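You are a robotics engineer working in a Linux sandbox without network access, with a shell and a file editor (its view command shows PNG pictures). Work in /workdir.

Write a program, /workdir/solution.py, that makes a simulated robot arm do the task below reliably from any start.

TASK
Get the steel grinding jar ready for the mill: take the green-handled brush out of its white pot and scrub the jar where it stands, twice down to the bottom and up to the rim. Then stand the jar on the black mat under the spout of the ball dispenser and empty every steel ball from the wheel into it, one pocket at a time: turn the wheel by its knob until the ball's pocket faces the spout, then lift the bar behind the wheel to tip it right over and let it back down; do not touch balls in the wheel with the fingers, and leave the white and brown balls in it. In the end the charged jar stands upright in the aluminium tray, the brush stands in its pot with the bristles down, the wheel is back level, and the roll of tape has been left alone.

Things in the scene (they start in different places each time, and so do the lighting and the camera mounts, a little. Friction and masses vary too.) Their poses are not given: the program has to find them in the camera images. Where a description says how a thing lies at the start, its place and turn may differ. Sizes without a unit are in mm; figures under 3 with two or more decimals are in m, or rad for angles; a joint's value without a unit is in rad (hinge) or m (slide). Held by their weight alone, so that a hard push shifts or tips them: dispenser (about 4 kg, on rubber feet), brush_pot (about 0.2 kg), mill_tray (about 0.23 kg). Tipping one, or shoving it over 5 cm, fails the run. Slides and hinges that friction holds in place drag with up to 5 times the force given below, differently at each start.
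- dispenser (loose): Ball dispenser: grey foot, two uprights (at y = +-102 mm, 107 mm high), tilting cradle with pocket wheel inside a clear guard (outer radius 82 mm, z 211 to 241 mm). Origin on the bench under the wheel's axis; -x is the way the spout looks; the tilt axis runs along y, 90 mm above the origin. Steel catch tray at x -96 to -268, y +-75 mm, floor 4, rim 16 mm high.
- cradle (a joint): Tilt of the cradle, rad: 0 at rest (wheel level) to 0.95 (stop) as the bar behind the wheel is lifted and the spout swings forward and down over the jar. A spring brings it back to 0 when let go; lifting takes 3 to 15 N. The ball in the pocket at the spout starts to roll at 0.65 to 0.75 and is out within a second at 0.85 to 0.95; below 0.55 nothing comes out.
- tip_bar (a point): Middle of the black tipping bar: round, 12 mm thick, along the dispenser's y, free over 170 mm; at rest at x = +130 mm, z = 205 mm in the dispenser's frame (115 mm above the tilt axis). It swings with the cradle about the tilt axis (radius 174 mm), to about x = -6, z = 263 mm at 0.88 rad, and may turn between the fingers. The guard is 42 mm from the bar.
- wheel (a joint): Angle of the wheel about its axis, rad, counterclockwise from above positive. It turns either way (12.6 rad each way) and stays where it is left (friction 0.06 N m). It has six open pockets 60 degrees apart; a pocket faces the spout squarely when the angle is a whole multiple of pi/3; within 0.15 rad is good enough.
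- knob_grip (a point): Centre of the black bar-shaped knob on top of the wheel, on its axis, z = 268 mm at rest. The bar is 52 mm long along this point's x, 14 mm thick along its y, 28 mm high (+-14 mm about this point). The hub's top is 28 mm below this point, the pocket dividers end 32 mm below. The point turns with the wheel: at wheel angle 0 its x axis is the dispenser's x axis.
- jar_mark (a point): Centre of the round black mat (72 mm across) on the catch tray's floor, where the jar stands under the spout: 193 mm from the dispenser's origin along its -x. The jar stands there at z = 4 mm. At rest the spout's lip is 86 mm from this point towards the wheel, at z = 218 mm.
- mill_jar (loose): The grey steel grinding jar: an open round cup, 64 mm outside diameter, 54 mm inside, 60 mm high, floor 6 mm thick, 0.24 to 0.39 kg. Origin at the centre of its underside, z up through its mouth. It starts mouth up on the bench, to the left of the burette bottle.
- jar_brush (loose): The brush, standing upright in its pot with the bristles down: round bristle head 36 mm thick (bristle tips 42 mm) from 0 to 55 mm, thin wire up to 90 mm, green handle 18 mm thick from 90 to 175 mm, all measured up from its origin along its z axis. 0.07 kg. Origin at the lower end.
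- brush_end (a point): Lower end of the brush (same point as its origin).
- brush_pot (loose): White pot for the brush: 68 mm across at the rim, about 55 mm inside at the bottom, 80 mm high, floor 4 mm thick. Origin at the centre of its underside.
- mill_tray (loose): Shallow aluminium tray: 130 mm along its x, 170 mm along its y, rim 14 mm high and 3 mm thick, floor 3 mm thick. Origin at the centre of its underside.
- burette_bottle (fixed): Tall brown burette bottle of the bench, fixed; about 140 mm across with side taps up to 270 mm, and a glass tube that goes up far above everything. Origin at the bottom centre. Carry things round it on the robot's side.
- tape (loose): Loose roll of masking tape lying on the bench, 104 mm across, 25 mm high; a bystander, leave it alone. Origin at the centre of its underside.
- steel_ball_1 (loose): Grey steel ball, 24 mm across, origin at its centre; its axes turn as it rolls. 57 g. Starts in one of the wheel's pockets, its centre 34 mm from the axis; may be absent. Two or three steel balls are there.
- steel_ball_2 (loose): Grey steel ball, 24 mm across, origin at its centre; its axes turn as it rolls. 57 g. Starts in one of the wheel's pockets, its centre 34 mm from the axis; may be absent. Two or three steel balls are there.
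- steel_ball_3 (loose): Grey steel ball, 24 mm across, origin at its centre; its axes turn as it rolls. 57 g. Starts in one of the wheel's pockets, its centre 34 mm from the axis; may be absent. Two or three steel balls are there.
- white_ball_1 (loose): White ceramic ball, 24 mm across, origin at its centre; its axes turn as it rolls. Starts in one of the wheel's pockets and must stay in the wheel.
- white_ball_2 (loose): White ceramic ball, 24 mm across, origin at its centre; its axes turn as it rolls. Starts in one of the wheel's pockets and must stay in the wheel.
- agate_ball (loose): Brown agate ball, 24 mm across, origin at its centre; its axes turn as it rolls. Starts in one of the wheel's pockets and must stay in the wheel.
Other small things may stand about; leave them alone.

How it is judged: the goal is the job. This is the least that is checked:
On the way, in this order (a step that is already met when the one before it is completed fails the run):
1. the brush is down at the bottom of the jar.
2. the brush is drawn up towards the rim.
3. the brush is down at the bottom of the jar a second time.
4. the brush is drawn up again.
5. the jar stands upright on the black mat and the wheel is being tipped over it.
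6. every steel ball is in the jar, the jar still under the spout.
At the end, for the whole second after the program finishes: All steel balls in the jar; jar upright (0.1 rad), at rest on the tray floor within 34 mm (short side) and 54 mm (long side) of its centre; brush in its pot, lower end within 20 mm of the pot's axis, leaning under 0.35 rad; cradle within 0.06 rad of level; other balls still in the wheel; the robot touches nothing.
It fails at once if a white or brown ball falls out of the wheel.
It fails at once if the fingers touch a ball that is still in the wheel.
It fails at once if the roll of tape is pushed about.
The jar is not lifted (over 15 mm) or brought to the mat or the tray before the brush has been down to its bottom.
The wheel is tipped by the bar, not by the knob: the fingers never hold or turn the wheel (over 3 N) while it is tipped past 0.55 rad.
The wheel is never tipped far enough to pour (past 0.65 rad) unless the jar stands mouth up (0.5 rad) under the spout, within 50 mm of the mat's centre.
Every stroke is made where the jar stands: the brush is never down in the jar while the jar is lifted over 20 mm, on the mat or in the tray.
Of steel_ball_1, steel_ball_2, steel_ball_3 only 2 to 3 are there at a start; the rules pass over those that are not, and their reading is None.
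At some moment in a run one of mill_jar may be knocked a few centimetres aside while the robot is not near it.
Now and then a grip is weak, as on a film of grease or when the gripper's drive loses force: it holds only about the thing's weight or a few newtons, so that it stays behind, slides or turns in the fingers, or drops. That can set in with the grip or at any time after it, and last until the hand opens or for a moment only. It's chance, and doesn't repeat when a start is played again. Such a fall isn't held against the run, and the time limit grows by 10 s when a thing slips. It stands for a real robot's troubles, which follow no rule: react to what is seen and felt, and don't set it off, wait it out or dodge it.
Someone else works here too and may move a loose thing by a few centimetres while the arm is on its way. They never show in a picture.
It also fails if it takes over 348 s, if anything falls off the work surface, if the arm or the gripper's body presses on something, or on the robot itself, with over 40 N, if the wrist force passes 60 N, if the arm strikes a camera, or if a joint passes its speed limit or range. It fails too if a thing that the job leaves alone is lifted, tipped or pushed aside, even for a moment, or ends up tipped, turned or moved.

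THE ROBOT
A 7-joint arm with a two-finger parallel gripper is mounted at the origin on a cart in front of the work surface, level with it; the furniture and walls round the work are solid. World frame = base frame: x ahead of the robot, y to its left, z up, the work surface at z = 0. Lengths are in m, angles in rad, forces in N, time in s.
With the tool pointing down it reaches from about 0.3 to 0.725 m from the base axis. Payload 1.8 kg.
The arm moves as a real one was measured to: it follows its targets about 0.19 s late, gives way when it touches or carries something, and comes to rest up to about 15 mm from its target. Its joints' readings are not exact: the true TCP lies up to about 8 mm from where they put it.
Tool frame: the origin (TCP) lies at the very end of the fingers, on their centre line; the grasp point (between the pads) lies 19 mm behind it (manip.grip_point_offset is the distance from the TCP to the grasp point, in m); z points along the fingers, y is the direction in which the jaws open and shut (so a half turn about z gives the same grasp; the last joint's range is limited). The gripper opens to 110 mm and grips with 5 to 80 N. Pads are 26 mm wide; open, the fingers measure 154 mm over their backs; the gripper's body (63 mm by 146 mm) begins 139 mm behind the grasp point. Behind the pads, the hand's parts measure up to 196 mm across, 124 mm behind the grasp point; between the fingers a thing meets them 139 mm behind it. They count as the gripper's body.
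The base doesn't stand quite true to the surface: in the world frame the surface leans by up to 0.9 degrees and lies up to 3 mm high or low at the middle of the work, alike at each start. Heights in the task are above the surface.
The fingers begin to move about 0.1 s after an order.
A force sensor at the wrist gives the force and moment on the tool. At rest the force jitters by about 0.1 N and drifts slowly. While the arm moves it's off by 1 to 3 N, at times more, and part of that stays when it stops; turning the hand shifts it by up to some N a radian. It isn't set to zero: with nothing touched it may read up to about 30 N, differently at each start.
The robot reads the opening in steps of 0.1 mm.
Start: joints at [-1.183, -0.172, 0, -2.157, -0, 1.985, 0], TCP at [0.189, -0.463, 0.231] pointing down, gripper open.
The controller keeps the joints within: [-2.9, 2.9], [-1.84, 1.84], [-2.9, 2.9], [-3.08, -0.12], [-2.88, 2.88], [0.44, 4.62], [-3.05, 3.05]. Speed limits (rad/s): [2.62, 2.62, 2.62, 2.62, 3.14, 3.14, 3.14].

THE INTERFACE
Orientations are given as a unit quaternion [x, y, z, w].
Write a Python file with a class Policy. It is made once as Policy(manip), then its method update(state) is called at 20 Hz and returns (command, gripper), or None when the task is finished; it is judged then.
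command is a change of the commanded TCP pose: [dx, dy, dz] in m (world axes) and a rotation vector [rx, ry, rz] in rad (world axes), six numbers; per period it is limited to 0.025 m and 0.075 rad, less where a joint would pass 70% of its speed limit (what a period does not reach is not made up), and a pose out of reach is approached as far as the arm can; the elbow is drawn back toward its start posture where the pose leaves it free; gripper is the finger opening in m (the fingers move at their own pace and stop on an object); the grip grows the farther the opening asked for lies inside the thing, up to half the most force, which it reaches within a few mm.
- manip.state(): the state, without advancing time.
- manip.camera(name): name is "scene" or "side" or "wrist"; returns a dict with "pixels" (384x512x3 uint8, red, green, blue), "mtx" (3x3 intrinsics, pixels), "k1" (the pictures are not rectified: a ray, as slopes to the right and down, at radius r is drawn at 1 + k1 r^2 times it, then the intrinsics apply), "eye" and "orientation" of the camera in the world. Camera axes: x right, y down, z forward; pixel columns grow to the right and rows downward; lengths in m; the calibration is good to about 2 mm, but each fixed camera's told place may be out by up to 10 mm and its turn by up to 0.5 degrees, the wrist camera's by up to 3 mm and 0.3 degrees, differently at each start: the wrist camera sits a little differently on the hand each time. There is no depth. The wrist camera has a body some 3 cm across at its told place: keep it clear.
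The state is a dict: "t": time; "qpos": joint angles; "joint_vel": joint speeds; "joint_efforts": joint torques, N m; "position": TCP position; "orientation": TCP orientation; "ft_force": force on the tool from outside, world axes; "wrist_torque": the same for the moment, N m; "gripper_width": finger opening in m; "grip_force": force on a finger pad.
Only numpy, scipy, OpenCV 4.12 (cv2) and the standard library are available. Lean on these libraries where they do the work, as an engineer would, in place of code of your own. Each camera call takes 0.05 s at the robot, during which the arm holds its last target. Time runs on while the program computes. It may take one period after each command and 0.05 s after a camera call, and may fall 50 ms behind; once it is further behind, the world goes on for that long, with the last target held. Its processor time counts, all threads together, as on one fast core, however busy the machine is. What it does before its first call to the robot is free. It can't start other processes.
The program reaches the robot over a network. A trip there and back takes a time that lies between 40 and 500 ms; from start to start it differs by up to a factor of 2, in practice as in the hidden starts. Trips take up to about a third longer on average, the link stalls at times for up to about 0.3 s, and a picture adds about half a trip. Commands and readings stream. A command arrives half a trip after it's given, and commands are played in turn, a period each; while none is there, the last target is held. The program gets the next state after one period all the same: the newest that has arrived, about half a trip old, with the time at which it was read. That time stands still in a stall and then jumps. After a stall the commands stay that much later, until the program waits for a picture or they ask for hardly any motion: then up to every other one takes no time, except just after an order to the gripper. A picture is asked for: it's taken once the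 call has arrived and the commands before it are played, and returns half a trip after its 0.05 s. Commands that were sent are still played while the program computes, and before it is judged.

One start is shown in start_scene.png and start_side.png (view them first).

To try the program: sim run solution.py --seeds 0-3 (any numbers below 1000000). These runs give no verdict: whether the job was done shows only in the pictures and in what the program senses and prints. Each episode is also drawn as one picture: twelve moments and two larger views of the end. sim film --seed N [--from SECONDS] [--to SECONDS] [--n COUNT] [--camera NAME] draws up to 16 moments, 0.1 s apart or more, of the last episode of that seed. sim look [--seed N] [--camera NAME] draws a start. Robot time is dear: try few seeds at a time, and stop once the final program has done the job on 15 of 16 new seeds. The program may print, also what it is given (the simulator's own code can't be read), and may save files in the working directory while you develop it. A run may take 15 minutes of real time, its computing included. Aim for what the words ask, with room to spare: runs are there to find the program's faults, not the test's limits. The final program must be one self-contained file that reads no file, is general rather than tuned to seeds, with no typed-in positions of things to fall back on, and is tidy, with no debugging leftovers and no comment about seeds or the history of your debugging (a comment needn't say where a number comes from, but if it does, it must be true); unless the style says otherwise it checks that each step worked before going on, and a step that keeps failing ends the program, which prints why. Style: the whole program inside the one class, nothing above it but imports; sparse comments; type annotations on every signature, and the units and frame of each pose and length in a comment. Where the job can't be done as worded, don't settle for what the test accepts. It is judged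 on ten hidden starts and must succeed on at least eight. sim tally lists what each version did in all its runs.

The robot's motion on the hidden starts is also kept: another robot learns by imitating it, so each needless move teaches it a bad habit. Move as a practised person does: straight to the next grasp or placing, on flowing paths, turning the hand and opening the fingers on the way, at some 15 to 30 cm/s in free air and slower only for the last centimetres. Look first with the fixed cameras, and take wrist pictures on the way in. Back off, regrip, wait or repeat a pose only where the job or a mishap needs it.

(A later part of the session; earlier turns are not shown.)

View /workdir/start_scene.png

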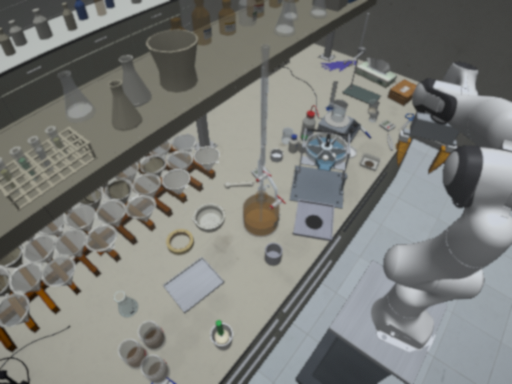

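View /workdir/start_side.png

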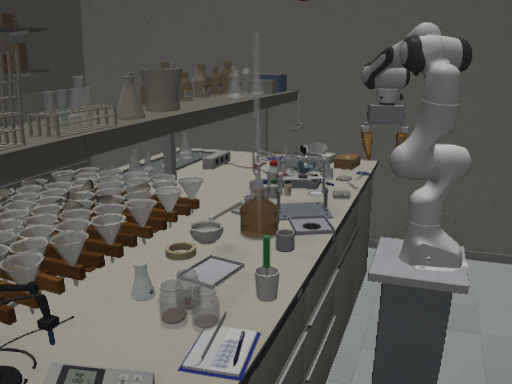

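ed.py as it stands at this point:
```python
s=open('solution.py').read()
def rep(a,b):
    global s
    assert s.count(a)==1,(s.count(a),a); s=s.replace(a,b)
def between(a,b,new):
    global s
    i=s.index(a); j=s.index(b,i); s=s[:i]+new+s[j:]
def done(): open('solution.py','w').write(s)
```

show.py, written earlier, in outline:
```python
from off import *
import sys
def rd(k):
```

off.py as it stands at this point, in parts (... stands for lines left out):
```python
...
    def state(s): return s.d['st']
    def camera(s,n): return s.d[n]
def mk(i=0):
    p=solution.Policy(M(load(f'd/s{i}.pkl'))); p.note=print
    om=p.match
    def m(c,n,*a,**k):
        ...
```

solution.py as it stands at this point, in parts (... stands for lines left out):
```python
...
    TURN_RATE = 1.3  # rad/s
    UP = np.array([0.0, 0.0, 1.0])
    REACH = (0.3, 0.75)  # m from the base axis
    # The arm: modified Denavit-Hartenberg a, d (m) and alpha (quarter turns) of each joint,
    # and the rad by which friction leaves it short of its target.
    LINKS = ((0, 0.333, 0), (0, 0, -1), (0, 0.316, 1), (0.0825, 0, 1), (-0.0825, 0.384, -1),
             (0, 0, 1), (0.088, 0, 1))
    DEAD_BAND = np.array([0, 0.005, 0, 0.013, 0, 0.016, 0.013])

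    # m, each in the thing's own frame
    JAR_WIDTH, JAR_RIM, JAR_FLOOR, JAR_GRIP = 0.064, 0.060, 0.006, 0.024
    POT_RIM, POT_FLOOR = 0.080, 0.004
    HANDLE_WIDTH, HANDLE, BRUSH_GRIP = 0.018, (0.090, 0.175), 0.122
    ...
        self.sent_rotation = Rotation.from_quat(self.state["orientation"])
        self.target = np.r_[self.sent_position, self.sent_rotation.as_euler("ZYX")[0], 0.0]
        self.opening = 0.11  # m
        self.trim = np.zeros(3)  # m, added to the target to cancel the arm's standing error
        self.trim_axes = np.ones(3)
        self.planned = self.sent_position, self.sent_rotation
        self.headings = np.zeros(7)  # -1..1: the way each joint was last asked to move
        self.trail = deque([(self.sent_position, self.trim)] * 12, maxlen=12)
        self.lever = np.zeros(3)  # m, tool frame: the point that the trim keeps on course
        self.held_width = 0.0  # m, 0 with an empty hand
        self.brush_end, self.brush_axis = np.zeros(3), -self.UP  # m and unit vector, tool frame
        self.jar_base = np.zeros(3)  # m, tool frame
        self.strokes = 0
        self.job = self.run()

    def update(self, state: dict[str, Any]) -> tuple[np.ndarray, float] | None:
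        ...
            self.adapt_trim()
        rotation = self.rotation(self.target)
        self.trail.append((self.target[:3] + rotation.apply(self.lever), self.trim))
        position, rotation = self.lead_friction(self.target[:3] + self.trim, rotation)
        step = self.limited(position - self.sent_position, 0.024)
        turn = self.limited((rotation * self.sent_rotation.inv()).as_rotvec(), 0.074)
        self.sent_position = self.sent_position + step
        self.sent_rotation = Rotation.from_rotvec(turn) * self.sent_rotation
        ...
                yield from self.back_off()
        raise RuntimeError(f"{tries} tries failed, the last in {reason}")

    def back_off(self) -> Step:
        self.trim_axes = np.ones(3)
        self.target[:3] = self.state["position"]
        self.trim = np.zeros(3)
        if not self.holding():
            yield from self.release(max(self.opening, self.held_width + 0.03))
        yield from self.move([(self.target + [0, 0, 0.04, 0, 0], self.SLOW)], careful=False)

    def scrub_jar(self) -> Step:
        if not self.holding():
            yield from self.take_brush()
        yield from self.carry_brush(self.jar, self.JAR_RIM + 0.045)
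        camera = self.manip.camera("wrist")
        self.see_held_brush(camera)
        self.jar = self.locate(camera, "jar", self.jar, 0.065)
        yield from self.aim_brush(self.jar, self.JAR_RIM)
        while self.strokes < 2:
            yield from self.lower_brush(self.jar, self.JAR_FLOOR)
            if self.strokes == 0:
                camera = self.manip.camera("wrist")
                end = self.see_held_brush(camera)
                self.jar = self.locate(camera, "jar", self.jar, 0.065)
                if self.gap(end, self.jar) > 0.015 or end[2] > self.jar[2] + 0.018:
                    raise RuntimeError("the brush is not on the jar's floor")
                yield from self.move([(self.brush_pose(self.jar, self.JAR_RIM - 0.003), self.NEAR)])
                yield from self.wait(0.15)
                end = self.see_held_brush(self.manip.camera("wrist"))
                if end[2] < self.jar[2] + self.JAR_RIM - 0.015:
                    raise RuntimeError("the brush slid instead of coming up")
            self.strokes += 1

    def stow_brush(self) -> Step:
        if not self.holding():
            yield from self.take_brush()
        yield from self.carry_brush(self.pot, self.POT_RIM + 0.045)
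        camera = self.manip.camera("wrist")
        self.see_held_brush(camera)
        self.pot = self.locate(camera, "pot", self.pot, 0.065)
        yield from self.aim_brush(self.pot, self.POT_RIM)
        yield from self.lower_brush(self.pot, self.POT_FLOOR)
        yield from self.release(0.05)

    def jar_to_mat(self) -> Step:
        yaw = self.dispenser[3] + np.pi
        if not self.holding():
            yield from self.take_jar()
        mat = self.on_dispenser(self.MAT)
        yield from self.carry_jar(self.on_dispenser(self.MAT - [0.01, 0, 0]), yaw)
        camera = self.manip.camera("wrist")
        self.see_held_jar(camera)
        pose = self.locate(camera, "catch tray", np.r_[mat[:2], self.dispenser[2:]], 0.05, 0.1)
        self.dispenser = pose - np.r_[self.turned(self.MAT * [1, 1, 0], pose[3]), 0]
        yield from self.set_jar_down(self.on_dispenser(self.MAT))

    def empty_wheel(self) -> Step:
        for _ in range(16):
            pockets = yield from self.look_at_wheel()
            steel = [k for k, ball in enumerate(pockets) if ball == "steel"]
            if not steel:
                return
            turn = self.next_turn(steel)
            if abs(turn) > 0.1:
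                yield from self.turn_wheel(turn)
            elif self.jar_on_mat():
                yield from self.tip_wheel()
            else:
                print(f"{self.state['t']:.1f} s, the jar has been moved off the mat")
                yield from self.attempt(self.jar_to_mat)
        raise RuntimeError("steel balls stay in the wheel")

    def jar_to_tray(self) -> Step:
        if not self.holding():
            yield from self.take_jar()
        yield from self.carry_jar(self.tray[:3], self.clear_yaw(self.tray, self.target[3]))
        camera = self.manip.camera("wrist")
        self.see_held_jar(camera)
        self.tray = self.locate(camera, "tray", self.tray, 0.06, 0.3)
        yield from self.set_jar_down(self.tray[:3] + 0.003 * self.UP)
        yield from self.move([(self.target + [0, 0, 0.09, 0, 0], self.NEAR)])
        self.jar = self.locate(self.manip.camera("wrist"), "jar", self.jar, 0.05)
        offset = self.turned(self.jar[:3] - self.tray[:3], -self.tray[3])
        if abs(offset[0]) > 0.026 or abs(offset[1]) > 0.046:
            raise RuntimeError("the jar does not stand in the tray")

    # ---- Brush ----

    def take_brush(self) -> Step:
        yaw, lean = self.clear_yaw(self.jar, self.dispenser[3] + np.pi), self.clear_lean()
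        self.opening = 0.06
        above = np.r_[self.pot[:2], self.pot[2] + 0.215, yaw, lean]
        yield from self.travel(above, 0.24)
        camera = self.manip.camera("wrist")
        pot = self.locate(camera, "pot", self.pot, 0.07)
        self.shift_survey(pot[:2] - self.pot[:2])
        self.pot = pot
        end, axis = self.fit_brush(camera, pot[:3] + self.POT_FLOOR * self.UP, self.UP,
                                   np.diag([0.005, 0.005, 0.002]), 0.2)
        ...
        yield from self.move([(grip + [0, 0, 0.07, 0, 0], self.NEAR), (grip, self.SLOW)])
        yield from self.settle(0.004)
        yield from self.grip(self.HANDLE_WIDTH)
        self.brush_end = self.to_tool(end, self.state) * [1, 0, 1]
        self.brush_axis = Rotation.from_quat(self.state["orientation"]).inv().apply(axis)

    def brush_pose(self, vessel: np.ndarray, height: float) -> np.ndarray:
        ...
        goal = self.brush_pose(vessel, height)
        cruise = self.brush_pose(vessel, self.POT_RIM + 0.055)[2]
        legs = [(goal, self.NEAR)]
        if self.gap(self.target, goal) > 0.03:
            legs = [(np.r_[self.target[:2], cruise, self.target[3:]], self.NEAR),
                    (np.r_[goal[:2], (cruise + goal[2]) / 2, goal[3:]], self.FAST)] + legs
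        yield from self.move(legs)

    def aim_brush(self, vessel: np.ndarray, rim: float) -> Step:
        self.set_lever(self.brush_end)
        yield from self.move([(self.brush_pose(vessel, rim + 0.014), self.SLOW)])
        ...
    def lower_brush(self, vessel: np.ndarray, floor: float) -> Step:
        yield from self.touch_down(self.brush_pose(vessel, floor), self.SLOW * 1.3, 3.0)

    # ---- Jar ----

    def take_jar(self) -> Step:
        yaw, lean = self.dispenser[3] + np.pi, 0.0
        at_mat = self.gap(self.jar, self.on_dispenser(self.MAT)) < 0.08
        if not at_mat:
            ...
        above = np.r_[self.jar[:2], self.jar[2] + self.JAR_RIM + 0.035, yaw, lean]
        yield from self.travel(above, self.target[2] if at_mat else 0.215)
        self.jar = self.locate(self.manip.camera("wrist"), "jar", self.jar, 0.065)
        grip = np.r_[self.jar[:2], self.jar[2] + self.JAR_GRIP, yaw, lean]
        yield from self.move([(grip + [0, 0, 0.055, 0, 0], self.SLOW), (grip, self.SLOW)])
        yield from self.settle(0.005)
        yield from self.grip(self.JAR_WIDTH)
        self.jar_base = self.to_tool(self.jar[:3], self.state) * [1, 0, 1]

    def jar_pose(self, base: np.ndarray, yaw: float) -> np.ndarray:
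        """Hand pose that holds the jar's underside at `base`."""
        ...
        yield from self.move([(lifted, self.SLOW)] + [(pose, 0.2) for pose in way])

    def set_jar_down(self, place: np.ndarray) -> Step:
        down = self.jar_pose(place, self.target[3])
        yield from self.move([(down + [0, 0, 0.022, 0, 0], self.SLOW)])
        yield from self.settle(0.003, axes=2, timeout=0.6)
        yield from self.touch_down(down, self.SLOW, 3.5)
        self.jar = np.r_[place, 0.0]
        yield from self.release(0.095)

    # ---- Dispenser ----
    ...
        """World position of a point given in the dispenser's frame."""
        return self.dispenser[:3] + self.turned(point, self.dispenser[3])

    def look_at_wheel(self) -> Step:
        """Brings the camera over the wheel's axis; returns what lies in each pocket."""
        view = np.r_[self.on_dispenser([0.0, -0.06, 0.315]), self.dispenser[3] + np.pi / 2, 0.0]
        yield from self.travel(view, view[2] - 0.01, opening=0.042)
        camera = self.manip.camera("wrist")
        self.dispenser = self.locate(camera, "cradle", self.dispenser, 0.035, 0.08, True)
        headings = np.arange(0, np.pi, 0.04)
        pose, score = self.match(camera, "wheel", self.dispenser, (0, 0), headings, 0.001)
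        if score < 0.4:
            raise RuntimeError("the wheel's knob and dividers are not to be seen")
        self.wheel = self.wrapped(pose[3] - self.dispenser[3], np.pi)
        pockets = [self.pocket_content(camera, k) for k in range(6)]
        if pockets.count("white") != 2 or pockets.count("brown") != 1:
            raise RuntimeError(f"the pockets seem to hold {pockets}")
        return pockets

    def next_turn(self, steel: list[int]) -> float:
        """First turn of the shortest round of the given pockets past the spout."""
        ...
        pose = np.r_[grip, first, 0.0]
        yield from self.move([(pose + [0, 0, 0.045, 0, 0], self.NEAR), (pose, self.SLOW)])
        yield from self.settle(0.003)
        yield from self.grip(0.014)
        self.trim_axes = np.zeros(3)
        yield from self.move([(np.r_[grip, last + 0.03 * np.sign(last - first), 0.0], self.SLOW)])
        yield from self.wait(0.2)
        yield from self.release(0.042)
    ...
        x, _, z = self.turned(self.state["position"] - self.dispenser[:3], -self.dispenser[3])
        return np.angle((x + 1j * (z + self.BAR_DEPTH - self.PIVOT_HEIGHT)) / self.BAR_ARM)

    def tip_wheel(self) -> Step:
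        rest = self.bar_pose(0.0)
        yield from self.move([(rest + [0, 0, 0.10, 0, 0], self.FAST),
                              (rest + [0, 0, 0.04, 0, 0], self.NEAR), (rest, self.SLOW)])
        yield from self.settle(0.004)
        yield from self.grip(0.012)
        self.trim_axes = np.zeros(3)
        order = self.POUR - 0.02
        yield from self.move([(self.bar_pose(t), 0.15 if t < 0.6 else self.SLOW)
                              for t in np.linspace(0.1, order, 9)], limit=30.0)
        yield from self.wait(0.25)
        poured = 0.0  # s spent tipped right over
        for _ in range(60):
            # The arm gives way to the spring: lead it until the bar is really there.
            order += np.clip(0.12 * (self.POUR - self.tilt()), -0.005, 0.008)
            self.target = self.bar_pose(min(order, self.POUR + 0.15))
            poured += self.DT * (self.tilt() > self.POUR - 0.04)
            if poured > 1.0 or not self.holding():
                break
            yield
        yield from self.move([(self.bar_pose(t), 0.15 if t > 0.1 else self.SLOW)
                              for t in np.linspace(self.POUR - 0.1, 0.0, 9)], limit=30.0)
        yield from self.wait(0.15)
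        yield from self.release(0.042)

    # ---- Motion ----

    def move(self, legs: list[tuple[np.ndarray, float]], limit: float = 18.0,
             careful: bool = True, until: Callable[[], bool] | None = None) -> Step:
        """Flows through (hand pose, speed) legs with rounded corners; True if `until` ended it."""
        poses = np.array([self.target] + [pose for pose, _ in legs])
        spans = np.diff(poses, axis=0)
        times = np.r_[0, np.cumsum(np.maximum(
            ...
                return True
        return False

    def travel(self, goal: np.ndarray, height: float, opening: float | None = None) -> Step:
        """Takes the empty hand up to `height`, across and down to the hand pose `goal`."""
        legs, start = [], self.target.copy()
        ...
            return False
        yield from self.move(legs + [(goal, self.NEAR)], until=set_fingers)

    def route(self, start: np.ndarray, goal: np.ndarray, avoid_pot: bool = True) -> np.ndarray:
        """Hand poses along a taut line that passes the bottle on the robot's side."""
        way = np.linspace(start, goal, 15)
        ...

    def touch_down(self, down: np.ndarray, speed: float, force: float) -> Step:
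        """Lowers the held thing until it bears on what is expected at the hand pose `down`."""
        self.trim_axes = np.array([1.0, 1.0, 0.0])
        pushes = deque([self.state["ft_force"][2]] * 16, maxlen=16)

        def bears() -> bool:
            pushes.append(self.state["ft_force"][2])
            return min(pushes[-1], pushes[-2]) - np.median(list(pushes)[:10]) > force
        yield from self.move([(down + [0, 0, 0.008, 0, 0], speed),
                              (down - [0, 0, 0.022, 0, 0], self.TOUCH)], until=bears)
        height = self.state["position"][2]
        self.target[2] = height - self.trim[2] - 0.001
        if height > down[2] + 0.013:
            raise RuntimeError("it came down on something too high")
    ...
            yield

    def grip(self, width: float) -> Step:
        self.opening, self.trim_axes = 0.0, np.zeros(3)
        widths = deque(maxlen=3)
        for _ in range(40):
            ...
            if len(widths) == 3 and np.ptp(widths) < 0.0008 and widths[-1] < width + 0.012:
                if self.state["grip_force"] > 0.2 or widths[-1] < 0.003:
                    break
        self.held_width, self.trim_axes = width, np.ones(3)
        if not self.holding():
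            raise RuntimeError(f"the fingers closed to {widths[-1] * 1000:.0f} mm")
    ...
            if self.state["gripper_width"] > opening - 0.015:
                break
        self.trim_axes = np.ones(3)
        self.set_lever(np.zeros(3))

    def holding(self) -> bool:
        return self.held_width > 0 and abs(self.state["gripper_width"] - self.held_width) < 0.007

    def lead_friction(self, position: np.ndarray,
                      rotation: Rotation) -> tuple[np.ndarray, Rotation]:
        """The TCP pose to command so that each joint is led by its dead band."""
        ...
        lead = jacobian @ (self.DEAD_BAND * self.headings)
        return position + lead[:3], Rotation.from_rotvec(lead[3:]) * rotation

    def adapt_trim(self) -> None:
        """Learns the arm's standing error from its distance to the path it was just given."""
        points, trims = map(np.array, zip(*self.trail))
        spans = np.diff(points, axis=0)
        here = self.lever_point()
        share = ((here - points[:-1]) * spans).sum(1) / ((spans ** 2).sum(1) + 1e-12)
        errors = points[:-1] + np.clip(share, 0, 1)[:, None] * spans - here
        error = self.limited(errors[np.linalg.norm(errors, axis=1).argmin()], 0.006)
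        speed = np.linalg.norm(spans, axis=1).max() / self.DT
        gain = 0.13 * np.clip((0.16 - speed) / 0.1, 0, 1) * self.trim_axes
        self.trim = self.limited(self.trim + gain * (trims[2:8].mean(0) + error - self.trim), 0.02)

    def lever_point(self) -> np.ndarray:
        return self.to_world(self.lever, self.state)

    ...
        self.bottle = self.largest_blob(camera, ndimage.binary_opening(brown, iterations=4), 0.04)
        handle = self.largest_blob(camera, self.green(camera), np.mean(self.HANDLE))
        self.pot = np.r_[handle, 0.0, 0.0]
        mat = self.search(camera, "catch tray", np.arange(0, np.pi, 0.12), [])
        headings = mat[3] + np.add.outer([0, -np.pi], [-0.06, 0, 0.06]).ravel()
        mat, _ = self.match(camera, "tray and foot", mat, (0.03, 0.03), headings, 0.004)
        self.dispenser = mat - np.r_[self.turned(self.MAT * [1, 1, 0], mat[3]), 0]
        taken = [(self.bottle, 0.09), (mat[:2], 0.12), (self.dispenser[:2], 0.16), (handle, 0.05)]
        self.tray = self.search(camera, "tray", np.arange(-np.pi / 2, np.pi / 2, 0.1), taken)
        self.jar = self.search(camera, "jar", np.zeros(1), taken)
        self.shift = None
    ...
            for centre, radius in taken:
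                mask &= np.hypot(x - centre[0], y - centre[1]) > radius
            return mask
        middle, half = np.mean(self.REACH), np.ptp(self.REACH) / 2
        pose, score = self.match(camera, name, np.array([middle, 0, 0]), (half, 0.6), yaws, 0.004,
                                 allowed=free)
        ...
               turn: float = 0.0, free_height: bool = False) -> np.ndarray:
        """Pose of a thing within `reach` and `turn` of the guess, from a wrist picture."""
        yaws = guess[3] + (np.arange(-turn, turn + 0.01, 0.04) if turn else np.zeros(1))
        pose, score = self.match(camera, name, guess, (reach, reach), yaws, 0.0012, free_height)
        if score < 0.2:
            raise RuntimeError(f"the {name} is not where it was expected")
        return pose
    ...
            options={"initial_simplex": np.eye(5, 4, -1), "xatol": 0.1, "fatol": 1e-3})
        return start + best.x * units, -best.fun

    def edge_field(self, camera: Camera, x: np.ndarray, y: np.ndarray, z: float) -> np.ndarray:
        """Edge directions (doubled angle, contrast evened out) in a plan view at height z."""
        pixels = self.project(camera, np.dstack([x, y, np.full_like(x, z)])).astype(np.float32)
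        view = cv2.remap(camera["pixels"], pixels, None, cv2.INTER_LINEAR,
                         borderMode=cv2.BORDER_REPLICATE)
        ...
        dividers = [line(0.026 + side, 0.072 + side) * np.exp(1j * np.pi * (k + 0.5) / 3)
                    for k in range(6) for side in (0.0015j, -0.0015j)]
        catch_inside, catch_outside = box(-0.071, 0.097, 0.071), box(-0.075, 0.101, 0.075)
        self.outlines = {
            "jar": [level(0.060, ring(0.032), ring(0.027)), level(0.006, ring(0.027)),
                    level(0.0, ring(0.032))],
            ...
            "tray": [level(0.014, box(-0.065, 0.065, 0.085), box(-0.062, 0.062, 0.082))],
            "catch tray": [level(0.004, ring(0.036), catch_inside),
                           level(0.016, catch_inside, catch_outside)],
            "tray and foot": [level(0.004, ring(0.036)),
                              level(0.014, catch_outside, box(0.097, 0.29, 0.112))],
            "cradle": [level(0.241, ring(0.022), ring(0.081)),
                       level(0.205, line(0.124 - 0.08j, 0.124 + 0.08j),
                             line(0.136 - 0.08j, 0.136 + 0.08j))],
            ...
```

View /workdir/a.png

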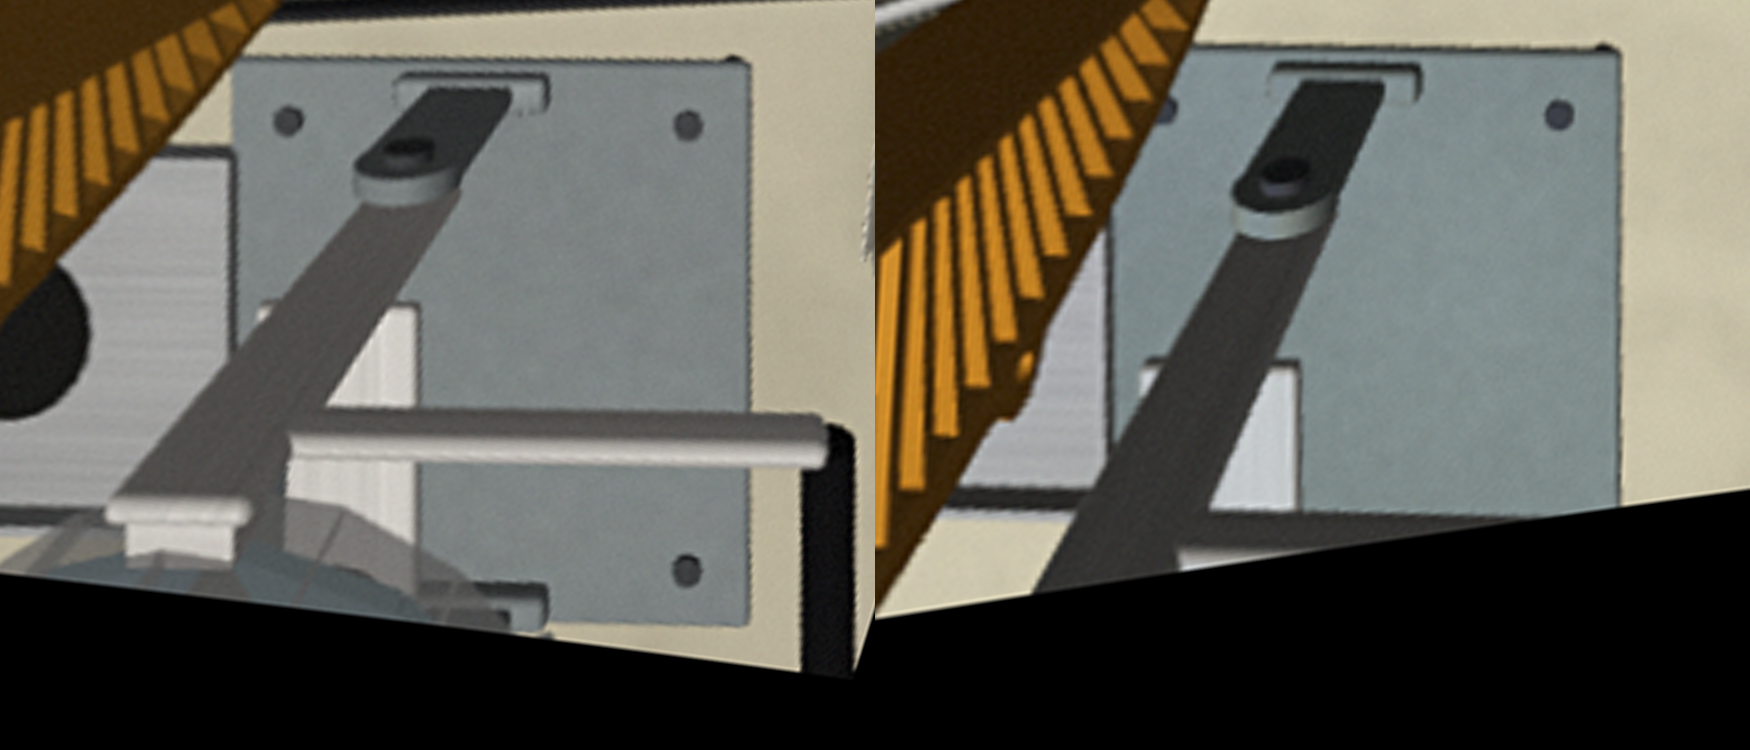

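```bash
cd /workdir; python3 - <<'E'
from ed import *
# ---- controller
between('''    # The arm: modified''','''
    # m, each in''','')
between('''        self.trim = np.zeros(3)  # m, added''','''        self.lever = np''','''        self.trim = np.zeros(3)  # m, added to the target to cancel the arm's standing error
        self.trimming = True
        self.trail = deque([(self.sent_position, self.trim)] * 10, maxlen=10)
''')
between('''        position, rotation = self.lead_friction''','''        turn = self.limited''','''        step = self.limited(self.target[:3] + self.trim - self.sent_position, 0.024)
''')
rep("        if fresh:\n","        if fresh and self.trimming:\n")
between('''    def lead_friction''','''    def lever_point''','''    def adapt_trim(self) -> None:
        """Learns the arm's sideways error while it is not being sent sideways."""
        points, trims = map(np.array, zip(*self.trail))
        if self.gap(points[0], points[-1]) > 0.02:
            self.trim = 0.93 * self.trim
        else:
            error = self.limited((points[2] - self.lever_point()) * [1, 1, 0], 0.007)
            self.trim = self.limited(self.trim + 0.16 * (trims[2] + error - self.trim), 0.015)

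''')
between('''    def back_off''','''    # ---- Brush ----''','''    def back_off(self) -> Step:
        self.target[:3], self.trim, self.trimming = self.state["position"], np.zeros(3), True
        if self.held_width == self.JAR_WIDTH:
            self.jar = np.r_[self.to_world(self.jar_base, self.state)[:2], 0.0, 0.0]
        if not self.holding():
            yield from self.release(max(self.opening, self.held_width + 0.03))
        yield from self.move([(self.target + [0, 0, 0.04, 0, 0], self.SLOW)], careful=False)

    def scrub_jar(self) -> Step:
        if not self.holding():
            yield from self.take_brush()
        yield from self.carry_brush(self.jar, self.JAR_RIM + 0.045)
        camera = self.manip.camera("wrist")
        self.see_held_brush(camera)
        self.jar = self.locate(camera, "jar", self.jar, 0.075)
        yield from self.aim_brush(self.jar, self.JAR_RIM)
        yield from self.lower_brush(self.jar, self.JAR_FLOOR)
        camera = self.manip.camera("wrist")
        end = self.see_held_brush(camera)
        self.jar = self.locate(camera, "jar", self.jar, 0.075)
        if self.gap(end, self.jar) > 0.016 or end[2] > self.jar[2] + 0.02:
            raise RuntimeError("the brush is not on the jar's floor")
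        self.lead_brush(rising=True)
        yield from self.move([(self.brush_pose(self.jar, self.JAR_RIM - 0.002), 0.12)])
        yield from self.wait(0.15)
        if self.see_held_brush(self.manip.camera("wrist"))[2] < self.jar[2] + self.JAR_RIM - 0.014:
            raise RuntimeError("the brush slid instead of coming up")
        self.lead_brush(rising=False)
        yield from self.lower_brush(self.jar, self.JAR_FLOOR)

    def stow_brush(self) -> Step:
        """Draws the brush out of the jar, which ends the second stroke, and stands it back."""
        if not self.holding():
            yield from self.take_brush()
        yield from self.carry_brush(self.pot, self.POT_RIM + 0.045)
        camera = self.manip.camera("wrist")
        self.see_held_brush(camera)
        self.pot = self.locate(camera, "pot", self.pot, 0.065)
        yield from self.aim_brush(self.pot, self.POT_RIM)
        yield from self.lower_brush(self.pot, self.POT_FLOOR)
        camera = self.manip.camera("wrist")
        self.pot = self.locate(camera, "pot", self.pot, 0.065)
        if self.gap(self.see_held_brush(camera), self.pot) > 0.018:
            raise RuntimeError("the brush is not in its pot")
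        yield from self.release(0.05)

    def jar_to_mat(self) -> Step:
        if not self.holding():
            yield from self.take_jar()
        yield from self.carry_jar(self.mat[:3], self.mat[3] + np.pi)
        camera = self.manip.camera("wrist")
        self.see_held_jar(camera)
        self.mat = self.locate(camera, "catch tray", self.mat, 0.04, 0.08, True)
        self.dispenser = self.dispenser_behind(self.mat)
        yield from self.set_jar_down(self.mat[:3] + self.MAT[2] * self.UP)

    def empty_wheel(self) -> Step:
        for _ in range(20):
            camera = yield from self.look_at_wheel()
            steel = self.steel_pockets(camera)
            if not steel:
                return
            turn = self.next_turn(steel)
            if abs(turn) > 0.1:
                yield from self.turn_wheel(turn)
            elif not self.jar_on_mat(camera) or not (yield from self.tip_wheel()):
                print(f"{self.state['t']:.1f} s, the jar is off the mat")
                yield from self.attempt(self.jar_to_mat)
        raise RuntimeError("steel balls stay in the wheel")

    def jar_to_tray(self) -> Step:
        if not self.holding():
            yield from self.take_jar()
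        yield from self.carry_jar(self.tray[:3], self.clear_yaw(self.tray, self.target[3]))
        camera = self.manip.camera("wrist")
        self.see_held_jar(camera)
        self.tray = self.locate(camera, "tray", self.tray, 0.06, 0.2, True)
        yield from self.set_jar_down(self.tray[:3] + 0.003 * self.UP)
        yield from self.move([(self.target + [0, 0, 0.09, 0, 0], self.NEAR)])
        self.jar = self.locate(self.manip.camera("wrist"), "jar", self.jar, 0.05)
        offset = self.turned(self.jar[:3] - self.tray[:3], -self.tray[3])
        if abs(offset[0]) > 0.026 or abs(offset[1]) > 0.046:
            raise RuntimeError("the jar does not stand in the tray")

''')
rep("        self.strokes = 0\n","")
rep("self.clear_yaw(self.jar, self.dispenser[3] + np.pi), self.clear_lean()","self.clear_yaw(self.jar, self.mat[3] + np.pi), self.clear_lean()")
rep("yield from self.travel(above, 0.24)","yield from self.travel(above)")
rep('''        self.shift_survey(pot[:2] - self.pot[:2])
''','''        self.shift_survey(pot[:2] - self.pot[:2])
''')
rep('''        if self.gap(self.target, goal) > 0.03:
            legs = [(np.r_[self.target[:2], cruise''','''        if self.gap(self.target, goal) > 0.03:
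            self.lead_brush(rising=True)
            legs = [(np.r_[self.target[:2], cruise''')
between('''    def aim_brush''','''    # ---- Jar''','''    def lead_brush(self, rising: bool) -> None:
        """Offsets joint friction, which swings the brush outward when the arm turns to rise."""
        outward = np.r_[self.target[:2], 0] / np.linalg.norm(self.target[:2])
        self.trim = self.trim + (-0.008 if rising else 0.008) * outward
        self.trail.extend([(point, self.trim) for point, _ in self.trail])

    def aim_brush(self, vessel: np.ndarray, rim: float) -> Step:
        self.set_lever(self.brush_end)
        yield from self.move([(self.brush_pose(vessel, rim + 0.03), self.SLOW),
                              (self.brush_pose(vessel, rim + 0.01), 0.04)])
        yield from self.settle(0.004, axes=2)

    def lower_brush(self, vessel: np.ndarray, floor: float) -> Step:
        yield from self.touch_down(self.brush_pose(vessel, floor), self.SLOW, 3.0)

''')
between('''        yaw, lean = self.dispenser[3] + np.pi, 0.0''','''        grip = np.r_[self.jar[:2]''','''        yaw, lean = self.mat[3] + np.pi, 0.0
        if self.gap(self.jar, self.mat) > 0.1:
            yaw, lean = self.clear_yaw(self.jar, yaw), self.clear_lean()
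        above = np.r_[self.jar[:2], self.jar[2] + self.JAR_RIM + 0.035, yaw, lean]
        yield from self.travel(above, 0.10)
        self.jar = self.locate(self.manip.camera("wrist"), "jar", self.jar, 0.08)
''')
between('''        down = self.jar_pose(place, self.target[3])''','''        self.jar = np.r_[place''','''        self.set_lever(self.jar_base)
        down = self.jar_pose(place, self.target[3])
        yield from self.move([(down + [0, 0, 0.035, 0, 0], self.SLOW),
                              (down + [0, 0, 0.018, 0, 0], 0.04)])
        yield from self.settle(0.003, axes=2, timeout=0.6)
        yield from self.touch_down(down, 0.04, 3.0)
''')
between('''    def look_at_wheel''','''        self.dispenser = self.locate''','''    def dispenser_behind(self, mat: np.ndarray) -> np.ndarray:
        return mat - np.r_[self.turned(self.MAT * [1, 1, 0], mat[3]), 0]

    def look_at_wheel(self) -> Step:
        """Brings the camera over the wheel's axis and returns its picture."""
        view = np.r_[self.on_dispenser([0.0, -0.06, 0.315]), self.dispenser[3] + np.pi / 2, 0.0]
        yield from self.travel(view, 0.042)
        yield from self.settle(0.05)
        return self.manip.camera("wrist")

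    def steel_pockets(self, camera: Camera) -> list[int]:
        """Finds the cradle and the wheel's angle; returns the pockets that hold a steel ball."""
''')
rep('''        self.wheel = self.wrapped(pose[3]''','''        self.dispenser[:2] = pose[:2]
        self.wheel = self.wrapped(pose[3]''')
rep('''        return pockets
''','''        return [k for k, ball in enumerate(pockets) if ball == "steel"]
''')
rep('''        yield from self.grip(0.014)
        self.trim_axes = np.zeros(3)
''','''        yield from self.grip(0.014)
''')
rep("last + 0.03 * np.sign","last + 0.04 * np.sign")
between('''    def tip_wheel''','''    # ---- Motion''','''    def tip_wheel(self) -> Step:
        """Pours one pocket; returns False, without tipping, if the jar has been moved meanwhile."""
        before = self.manip.camera("scene")
        rest = self.bar_pose(0.0)
        yield from self.move([(rest + [0, 0, 0.10, 0, 0], self.FAST),
                              (rest + [0, 0, 0.04, 0, 0], self.NEAR), (rest, self.SLOW)])
        yield from self.settle(0.005)
        yield from self.grip(0.012)
        if self.jar_moved(before, self.manip.camera("scene")):
            yield from self.release(0.042)
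            return False
        try:
            yield from self.pour()
        finally_lower = None
        return True

    def pour(self) -> Step:
        order = self.POUR + 0.02
        yield from self.move([(self.bar_pose(t), 0.15 if t < 0.7 else 0.1)
                              for t in np.linspace(0.1, order, 9)], limit=30.0)
        poured = 0.0  # s spent tipped right over
        for tick in range(60):
            if tick > 6:  # the arm gives way to the spring: lead it until the bar is really there
                order += np.clip(0.12 * (self.POUR - self.tilt()), -0.005, 0.008)
                self.target = self.bar_pose(min(order, self.POUR + 0.15))
            poured += self.DT * (self.tilt() > self.POUR - 0.04)
            if poured > 0.9 or not self.holding():
                return
            yield

''')
rep('''        try:
            yield from self.pour()
        finally_lower = None
        return True
''','''        try:
            yield from self.pour()
        except RuntimeError as error:
            if self.state["gripper_width"] < 0.003:
                raise
            print(f"{self.state['t']:.1f} s, letting the bar back down: {error}")
        yield from self.move([(self.bar_pose(t), 0.15 if t > 0.1 else self.SLOW)
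                              for t in np.linspace(self.tilt(), 0.015, 9)], careful=False)
        yield from self.wait(0.15)
        yield from self.release(0.042)
        return True
''')
between('''    def travel(''','''    def route(''','''    def travel(self, goal: np.ndarray, opening: float) -> Step:
        """Takes the empty hand over things to the hand pose `goal`, setting the fingers on the way."""
        legs, start = [], self.target.copy()
        if self.gap(start, goal) > 0.03:
            by_wheel = min(self.gap(pose, self.dispenser) for pose in (start, goal)) < 0.16
            height = 0.305 if by_wheel else 0.22
            if start[2] < height - 0.02:
                start[2] = height
                legs.append((start, self.NEAR if height - self.target[2] < 0.1 else self.FAST))
            over = np.r_[goal[:2], max(goal[2], height - 0.02), goal[3:]]
            legs += [(pose, self.FAST) for pose in self.route(start, over, avoid_pot=False)]
        clear = min(self.target[2] + 0.05, goal[2] - 0.02)

        def set_fingers() -> bool:
            if self.state["position"][2] > clear:
                self.opening = opening
            return False
        yield from self.move(legs + [(goal, self.NEAR)], until=set_fingers)
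        self.opening = opening

''')
rep('''        self.opening = 0.06
        above''','''        above''')
rep("yield from self.travel(above)","yield from self.travel(above, 0.06)")
rep('''        self.trim_axes = np.array([1.0, 1.0, 0.0])
''','')
rep("self.TOUCH)], until=bears)","self.TOUCH)], 40.0, until=bears)")
rep("height - self.trim[2] - 0.001","height - 0.001")
rep("self.opening, self.trim_axes = 0.0, np.zeros(3)","self.opening, self.trimming = 0.0, False")
rep("self.held_width, self.trim_axes = width, np.ones(3)","self.held_width = width")
rep("        self.trim_axes = np.ones(3)\n        self.set_lever(np.zeros(3))","        self.set_lever(np.zeros(3))\n        self.trimming = True")
rep('''        return self.held_width > 0 and abs(self.state["gripper_width"] - self.held_width) < 0.007''','''        slack = self.state["gripper_width"] - self.held_width
        return self.held_width > 0 and -min(0.012, 0.75 * self.held_width) < slack < 0.009''')
rep('''        self.brush_end = self.to_tool(end, self.state) * [1, 0, 1]
''','''        self.trimming = True
        self.brush_end = self.to_tool(end, self.state) * [1, 0, 1]
''')
rep('''        self.jar_base = self.to_tool(self.jar[:3], self.state) * [1, 0, 1]
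''','''        self.trimming = True
        self.jar_base = self.to_tool(self.jar[:3], self.state) * [1, 0, 1]
''')
rep('''        self.jar = np.r_[place, 0.0]
''','''        self.jar, self.trimming = np.r_[place, 0.0], False
''')
between('''        mat = self.search(camera, "catch tray"''','''        self.tray = self.search''','''
        def black(x: np.ndarray, y: np.ndarray) -> np.ndarray:
            return self.plan_view(camera, x, y, 0.0).max(2) < 0.5 * np.median(camera["pixels"])
        mat = self.search(camera, "mat", np.zeros(1), black)
        mat, _ = self.match(camera, "tray and foot", mat, (0, 0), np.arange(-np.pi, np.pi, 0.04),
                            0.003)
        taken = [(self.bottle, 0.09), (mat, 0.12), (self.dispenser_behind(mat), 0.16), (handle, 0.05)]

        def free(x: np.ndarray, y: np.ndarray) -> np.ndarray:
            return np.all([np.hypot(x - at[0], y - at[1]) > radius for at, radius in taken], axis=0)
''')
between('''        self.tray = self.search''','''        middle, half''','''        self.tray = self.search(camera, "tray", np.arange(-np.pi / 2, np.pi / 2, 0.1), free)
        self.jar = self.search(camera, "jar", np.zeros(1), free)
        # The wrist camera, far better calibrated, sees the dispenser's foot from the start pose.
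        seen, score = self.match(wrist, "foot", mat, (0.05, 0.05),
                                 mat[3] + np.arange(-0.06, 0.07, 0.03), 0.002)
        self.mat = seen if score > 0.15 else mat
        self.dispenser = self.dispenser_behind(self.mat)
        self.bottle += 0.6 * (self.mat - mat)[:2]
        self.shifted = False

    def shift_survey(self, shift: np.ndarray) -> None:
        """Takes the scene camera's error at the pot off the things surveyed near it."""
        if not self.shifted:
            self.shifted = True
            for pose, share in ((self.bottle, 0.4), (self.tray, 1.0), (self.jar, 1.0)):
                pose[:2] += share * self.limited(shift, 0.035)

    def jar_on_mat(self, camera: Camera) -> bool:
        """Judged from the wrist picture of the wheel, which shows the jar beyond the spout."""
        mat, _ = self.match(camera, "catch tray", self.mat, (0.02, 0.02), self.mat[3:], 0.0015)
        jar, score = self.match(camera, "jar", mat + [0, 0, self.MAT[2], 0], (0.03, 0.03),
                                np.zeros(1), 0.0015)
        return score > 0.25 and self.gap(jar, mat) < 0.012

    def jar_moved(self, before: Camera, after: Camera) -> bool:
        """Whether the mat's surroundings differ between two scene pictures."""
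        x, y = np.meshgrid(*(np.arange(-0.07, 0.07, 0.004) + at for at in self.mat[:2]))
        first, second = (cv2.GaussianBlur(self.plan_view(camera, x, y, 0.03), (0, 0), 1).sum(2)
                         for camera in (before, after))
        change = np.log((second + 30) / (first + 30))
        changed = np.count_nonzero(np.abs(change - np.median(change)) > 0.12)
        self.note("changed", changed, np.abs(change).max().round(2))
        return changed > 12

    def search(self, camera: Camera, name: str, yaws: np.ndarray,
               possible: Callable[..., np.ndarray]) -> np.ndarray:
        """Pose of a thing anywhere in reach where possible(x, y) holds."""
        def free(x: np.ndarray, y: np.ndarray) -> np.ndarray:
            return (np.hypot(x, y) < self.REACH[1]) & possible(x, y)
''')
between('''        pose, score = self.match(camera, name, guess, (reach, reach)''','''        if score < 0.2''','''        pose, _ = self.match(camera, name, guess, (reach, reach), yaws, 0.002, free_height)
        yaws = pose[3] + (np.array([-0.015, 0, 0.015]) if turn else np.zeros(1))
        pose, score = self.match(camera, name, pose, (0.004, 0.004), yaws, 0.0012, free_height)
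''')
between('''        pixels = self.project(camera, np.dstack''','''        gx, gy =''','''        view = np.log(self.plan_view(camera, x, y, z) + 10)
''')
rep('''    def edge_field(''','''    def plan_view(self, camera: Camera, x: np.ndarray, y: np.ndarray, z: float) -> np.ndarray:
        """The picture's colours at the grid points x, y of the level plane at height z."""
        pixels = self.project(camera, np.dstack([x, y, np.full_like(x, z)])).astype(np.float32)
        return cv2.remap(camera["pixels"], pixels, None, cv2.INTER_LINEAR,
                         borderMode=cv2.BORDER_REPLICATE).astype(np.float32)

    def edge_field(''')
between('''            "tray and foot": [''','''            "cradle": [''','''            "mat": [level(0.004, ring(0.036))],
            "foot": [level(0.018, foot)],
            "tray and foot": [level(0.004, ring(0.036)), level(0.016, catch_outside, foot)],
''')
rep('''        self.outlines = {''','''        foot = box(0.093, 0.299, 0.113)
        self.outlines = {''')
done()
E
cat > t4.py <<'E'
from show import *
m=solution.Policy.match
for i in range(12):
    p=solution.Policy(M(load(f'd/s{i}.pkl'))); o=[]
    def mm(c,n,*a,**k):
        r=m(p,c,n,*a,**k); o.append('%s %s %.2f'%(n,r[0][[0,1,3]].round(3),r[1])); return r
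    p.match=mm; t=time.process_time(); p.survey(); print(i,*o[:2],o[4],p.bottle,'%.2f'%(time.process_time()-t))
del p.match
L,P,T=rd('10577'); rng=np.random.default_rng(0)
for c,g in load('cases.pkl')[4:]+[(P[i],[.444,-.2275,0,-1.5]) for i in (8,12,13,20)]:
    o=[]
    for _ in range(8):
        o.append(p.locate(c,'catch tray',np.array(g)+rng.uniform(-1,1,4)*[.025,.025,.004,.04],.04,.08,True))
    print(np.median(o,0),np.ptp(o,axis=0))
p=mk(0); p.mat=np.array([.444,-.2275,0,-1.5])
for i in (9,14,16,17,21,23,24,26): print(i,p.jar_on_mat(P[i]))
for a,b in ((10,15),(15,18),(15,22),(22,25)): p.jar_moved(P[a],P[b])
E
python3 t4.py
```

```text
0 mat [ 0.427 -0.221  0.   ] 0.89 tray and foot [ 0.424 -0.22  -1.518] 0.52 foot [ 0.427 -0.23  -1.502] 0.69 [ 0.5687 -0.0237] 0.31
1 mat [ 0.388 -0.133  0.   ] 0.77 tray and foot [ 0.39  -0.131 -1.04 ] 0.47 foot [ 0.375 -0.151 -1.042] 0.47 [ 0.5722 -0.0295] 0.30
2 mat [ 0.402 -0.139  0.   ] 0.71 tray and foot [ 0.401 -0.139 -1.246] 0.47 foot [ 0.355 -0.183 -1.235] 0.58 [ 0.5436 -0.0336] 0.29
3 mat [ 0.382 -0.169  0.   ] 0.81 tray and foot [ 0.378 -0.161 -1.127] 0.58 foot [ 0.367 -0.181 -1.119] 0.58 [ 0.5756 -0.0351] 0.28
4 mat [ 0.453 -0.209  0.   ] 0.90 tray and foot [ 0.45  -0.208 -1.471] 0.58 foot [ 0.403 -0.221 -1.456] 0.58 [ 0.545  -0.0344] 0.28
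5 mat [ 0.432 -0.14   0.   ] 0.79 tray and foot [ 0.427 -0.129 -1.196] 0.64 foot [ 0.413 -0.151 -1.192] 0.59 [ 0.5741 -0.0427] 0.29
6 mat [ 0.421 -0.156  0.   ] 0.90 tray and foot [ 0.421 -0.154 -1.176] 0.54 foot [ 0.397 -0.172 -1.168] 0.70 [ 0.5744 -0.0256] 0.29
7 mat [ 0.409 -0.124  0.   ] 0.88 tray and foot [ 0.409 -0.123 -1.221] 0.56 foot [ 0.405 -0.141 -1.198] 0.56 [ 0.5634 -0.0278] 0.28
8 mat [ 0.388 -0.147  0.   ] 0.92 tray and foot [ 0.386 -0.14  -1.091] 0.54 foot [ 0.371 -0.149 -1.08 ] 0.48 [ 0.5776 -0.0389] 0.30
9 mat [ 0.404 -0.162  0.   ] 0.75 tray and foot [ 0.405 -0.159 -1.096] 0.52 foot [ 0.396 -0.185 -1.073] 0.61 [ 0.5684 -0.0334] 0.30
10 mat [ 0.439 -0.157  0.   ] 0.93 tray and foot [ 0.438 -0.156 -1.231] 0.58 foot [ 0.425 -0.173 -1.209] 0.67 [ 0.5721 -0.0307] 0.29
11 mat [ 0.398 -0.15   0.   ] 0.76 tray and foot [ 0.397 -0.148 -1.257] 0.53 foot [ 0.343 -0.174 -1.245] 0.57 [ 0.5427 -0.0433] 0.28
[ 0.4448 -0.2247  0.004  -1.4994] [0.0001 0.0001 0.0003 0.0012]
[ 0.4428 -0.2283 -0.0013 -1.4935] [0.0027 0.0019 0.004  0.0053]
[ 0.4437 -0.2271  0.0007 -1.497 ] [0.0031 0.002  0.0045 0.0026]
[ 0.4439 -0.2269  0.0008 -1.4942] [0.0001 0.0001 0.0003 0.0019]
[ 0.368  -0.1536  0.0059 -1.0197] [0.0023 0.0002 0.002  0.0965]
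[ 0.3611 -0.1572  0.006  -1.0167] [0.0269 0.0164 0.0007 0.0109]
[ 0.3877 -0.1414  0.0061 -1.0247] [0.0287 0.0174 0.0004 0.0084]
[ 0.3875 -0.1417  0.0058 -1.0246] [0.0292 0.0181 0.0004 0.0139]
[ 0.4448 -0.2253  0.0042 -1.4992] [0.0002 0.0001 0.0002 0.0011]
[ 0.444  -0.2276  0.0003 -1.4976] [0.0004 0.0036 0.0046 0.0055]
[ 0.444  -0.2258  0.0026 -1.4973] [0.0003 0.0037 0.0049 0.0043]
[ 0.443  -0.2295 -0.003  -1.4977] [0.0029 0.0022 0.0048 0.0047]
    catch tray [ 0.4326 -0.2329  0.     -1.5   ] 0.4 t 0.02
    jar [ 0.442  -0.2352  0.004   0.    ] 0.4 t 0.01
9 True
    catch tray [ 0.4326 -0.2329  0.     -1.5   ] 0.38 t 0.02
    jar [ 0.4396 -0.2356  0.004   0.    ] 0.37 t 0.01
14 True
    catch tray [ 0.4313 -0.2337  0.     -1.5   ] 0.31 t 0.02
    jar [ 0.4377 -0.2609  0.004   0.    ] 0.19 t 0.01
16 False
    catch tray [ 0.4321 -0.2334  0.     -1.5   ] 0.38 t 0.02
    jar [ 0.434  -0.2537  0.004   0.    ] 0.22 t 0.01
17 False
    catch tray [ 0.4322 -0.2331  0.     -1.5   ] 0.37 t 0.02
    jar [ 0.4364 -0.2327  0.004   0.    ] 0.36 t 0.01
21 True
    catch tray [ 0.4311 -0.234   0.     -1.5   ] 0.32 t 0.01
    jar [ 0.4356 -0.2309  0.004   0.    ] 0.26 t 0.01
23 True
    catch tray [ 0.432  -0.2331  0.     -1.5   ] 0.34 t 0.02
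    jar [ 0.4363 -0.2302  0.004   0.    ] 0.3 t 0.01
24 True
    catch tray [ 0.4317 -0.2339  0.     -1.5   ] 0.34 t 0.02
    jar [ 0.4351 -0.2279  0.004   0.    ] 0.29 t 0.01
26 True
changed 0 0.08
changed 349 0.56
changed 2 0.13
changed 0 0.07
```

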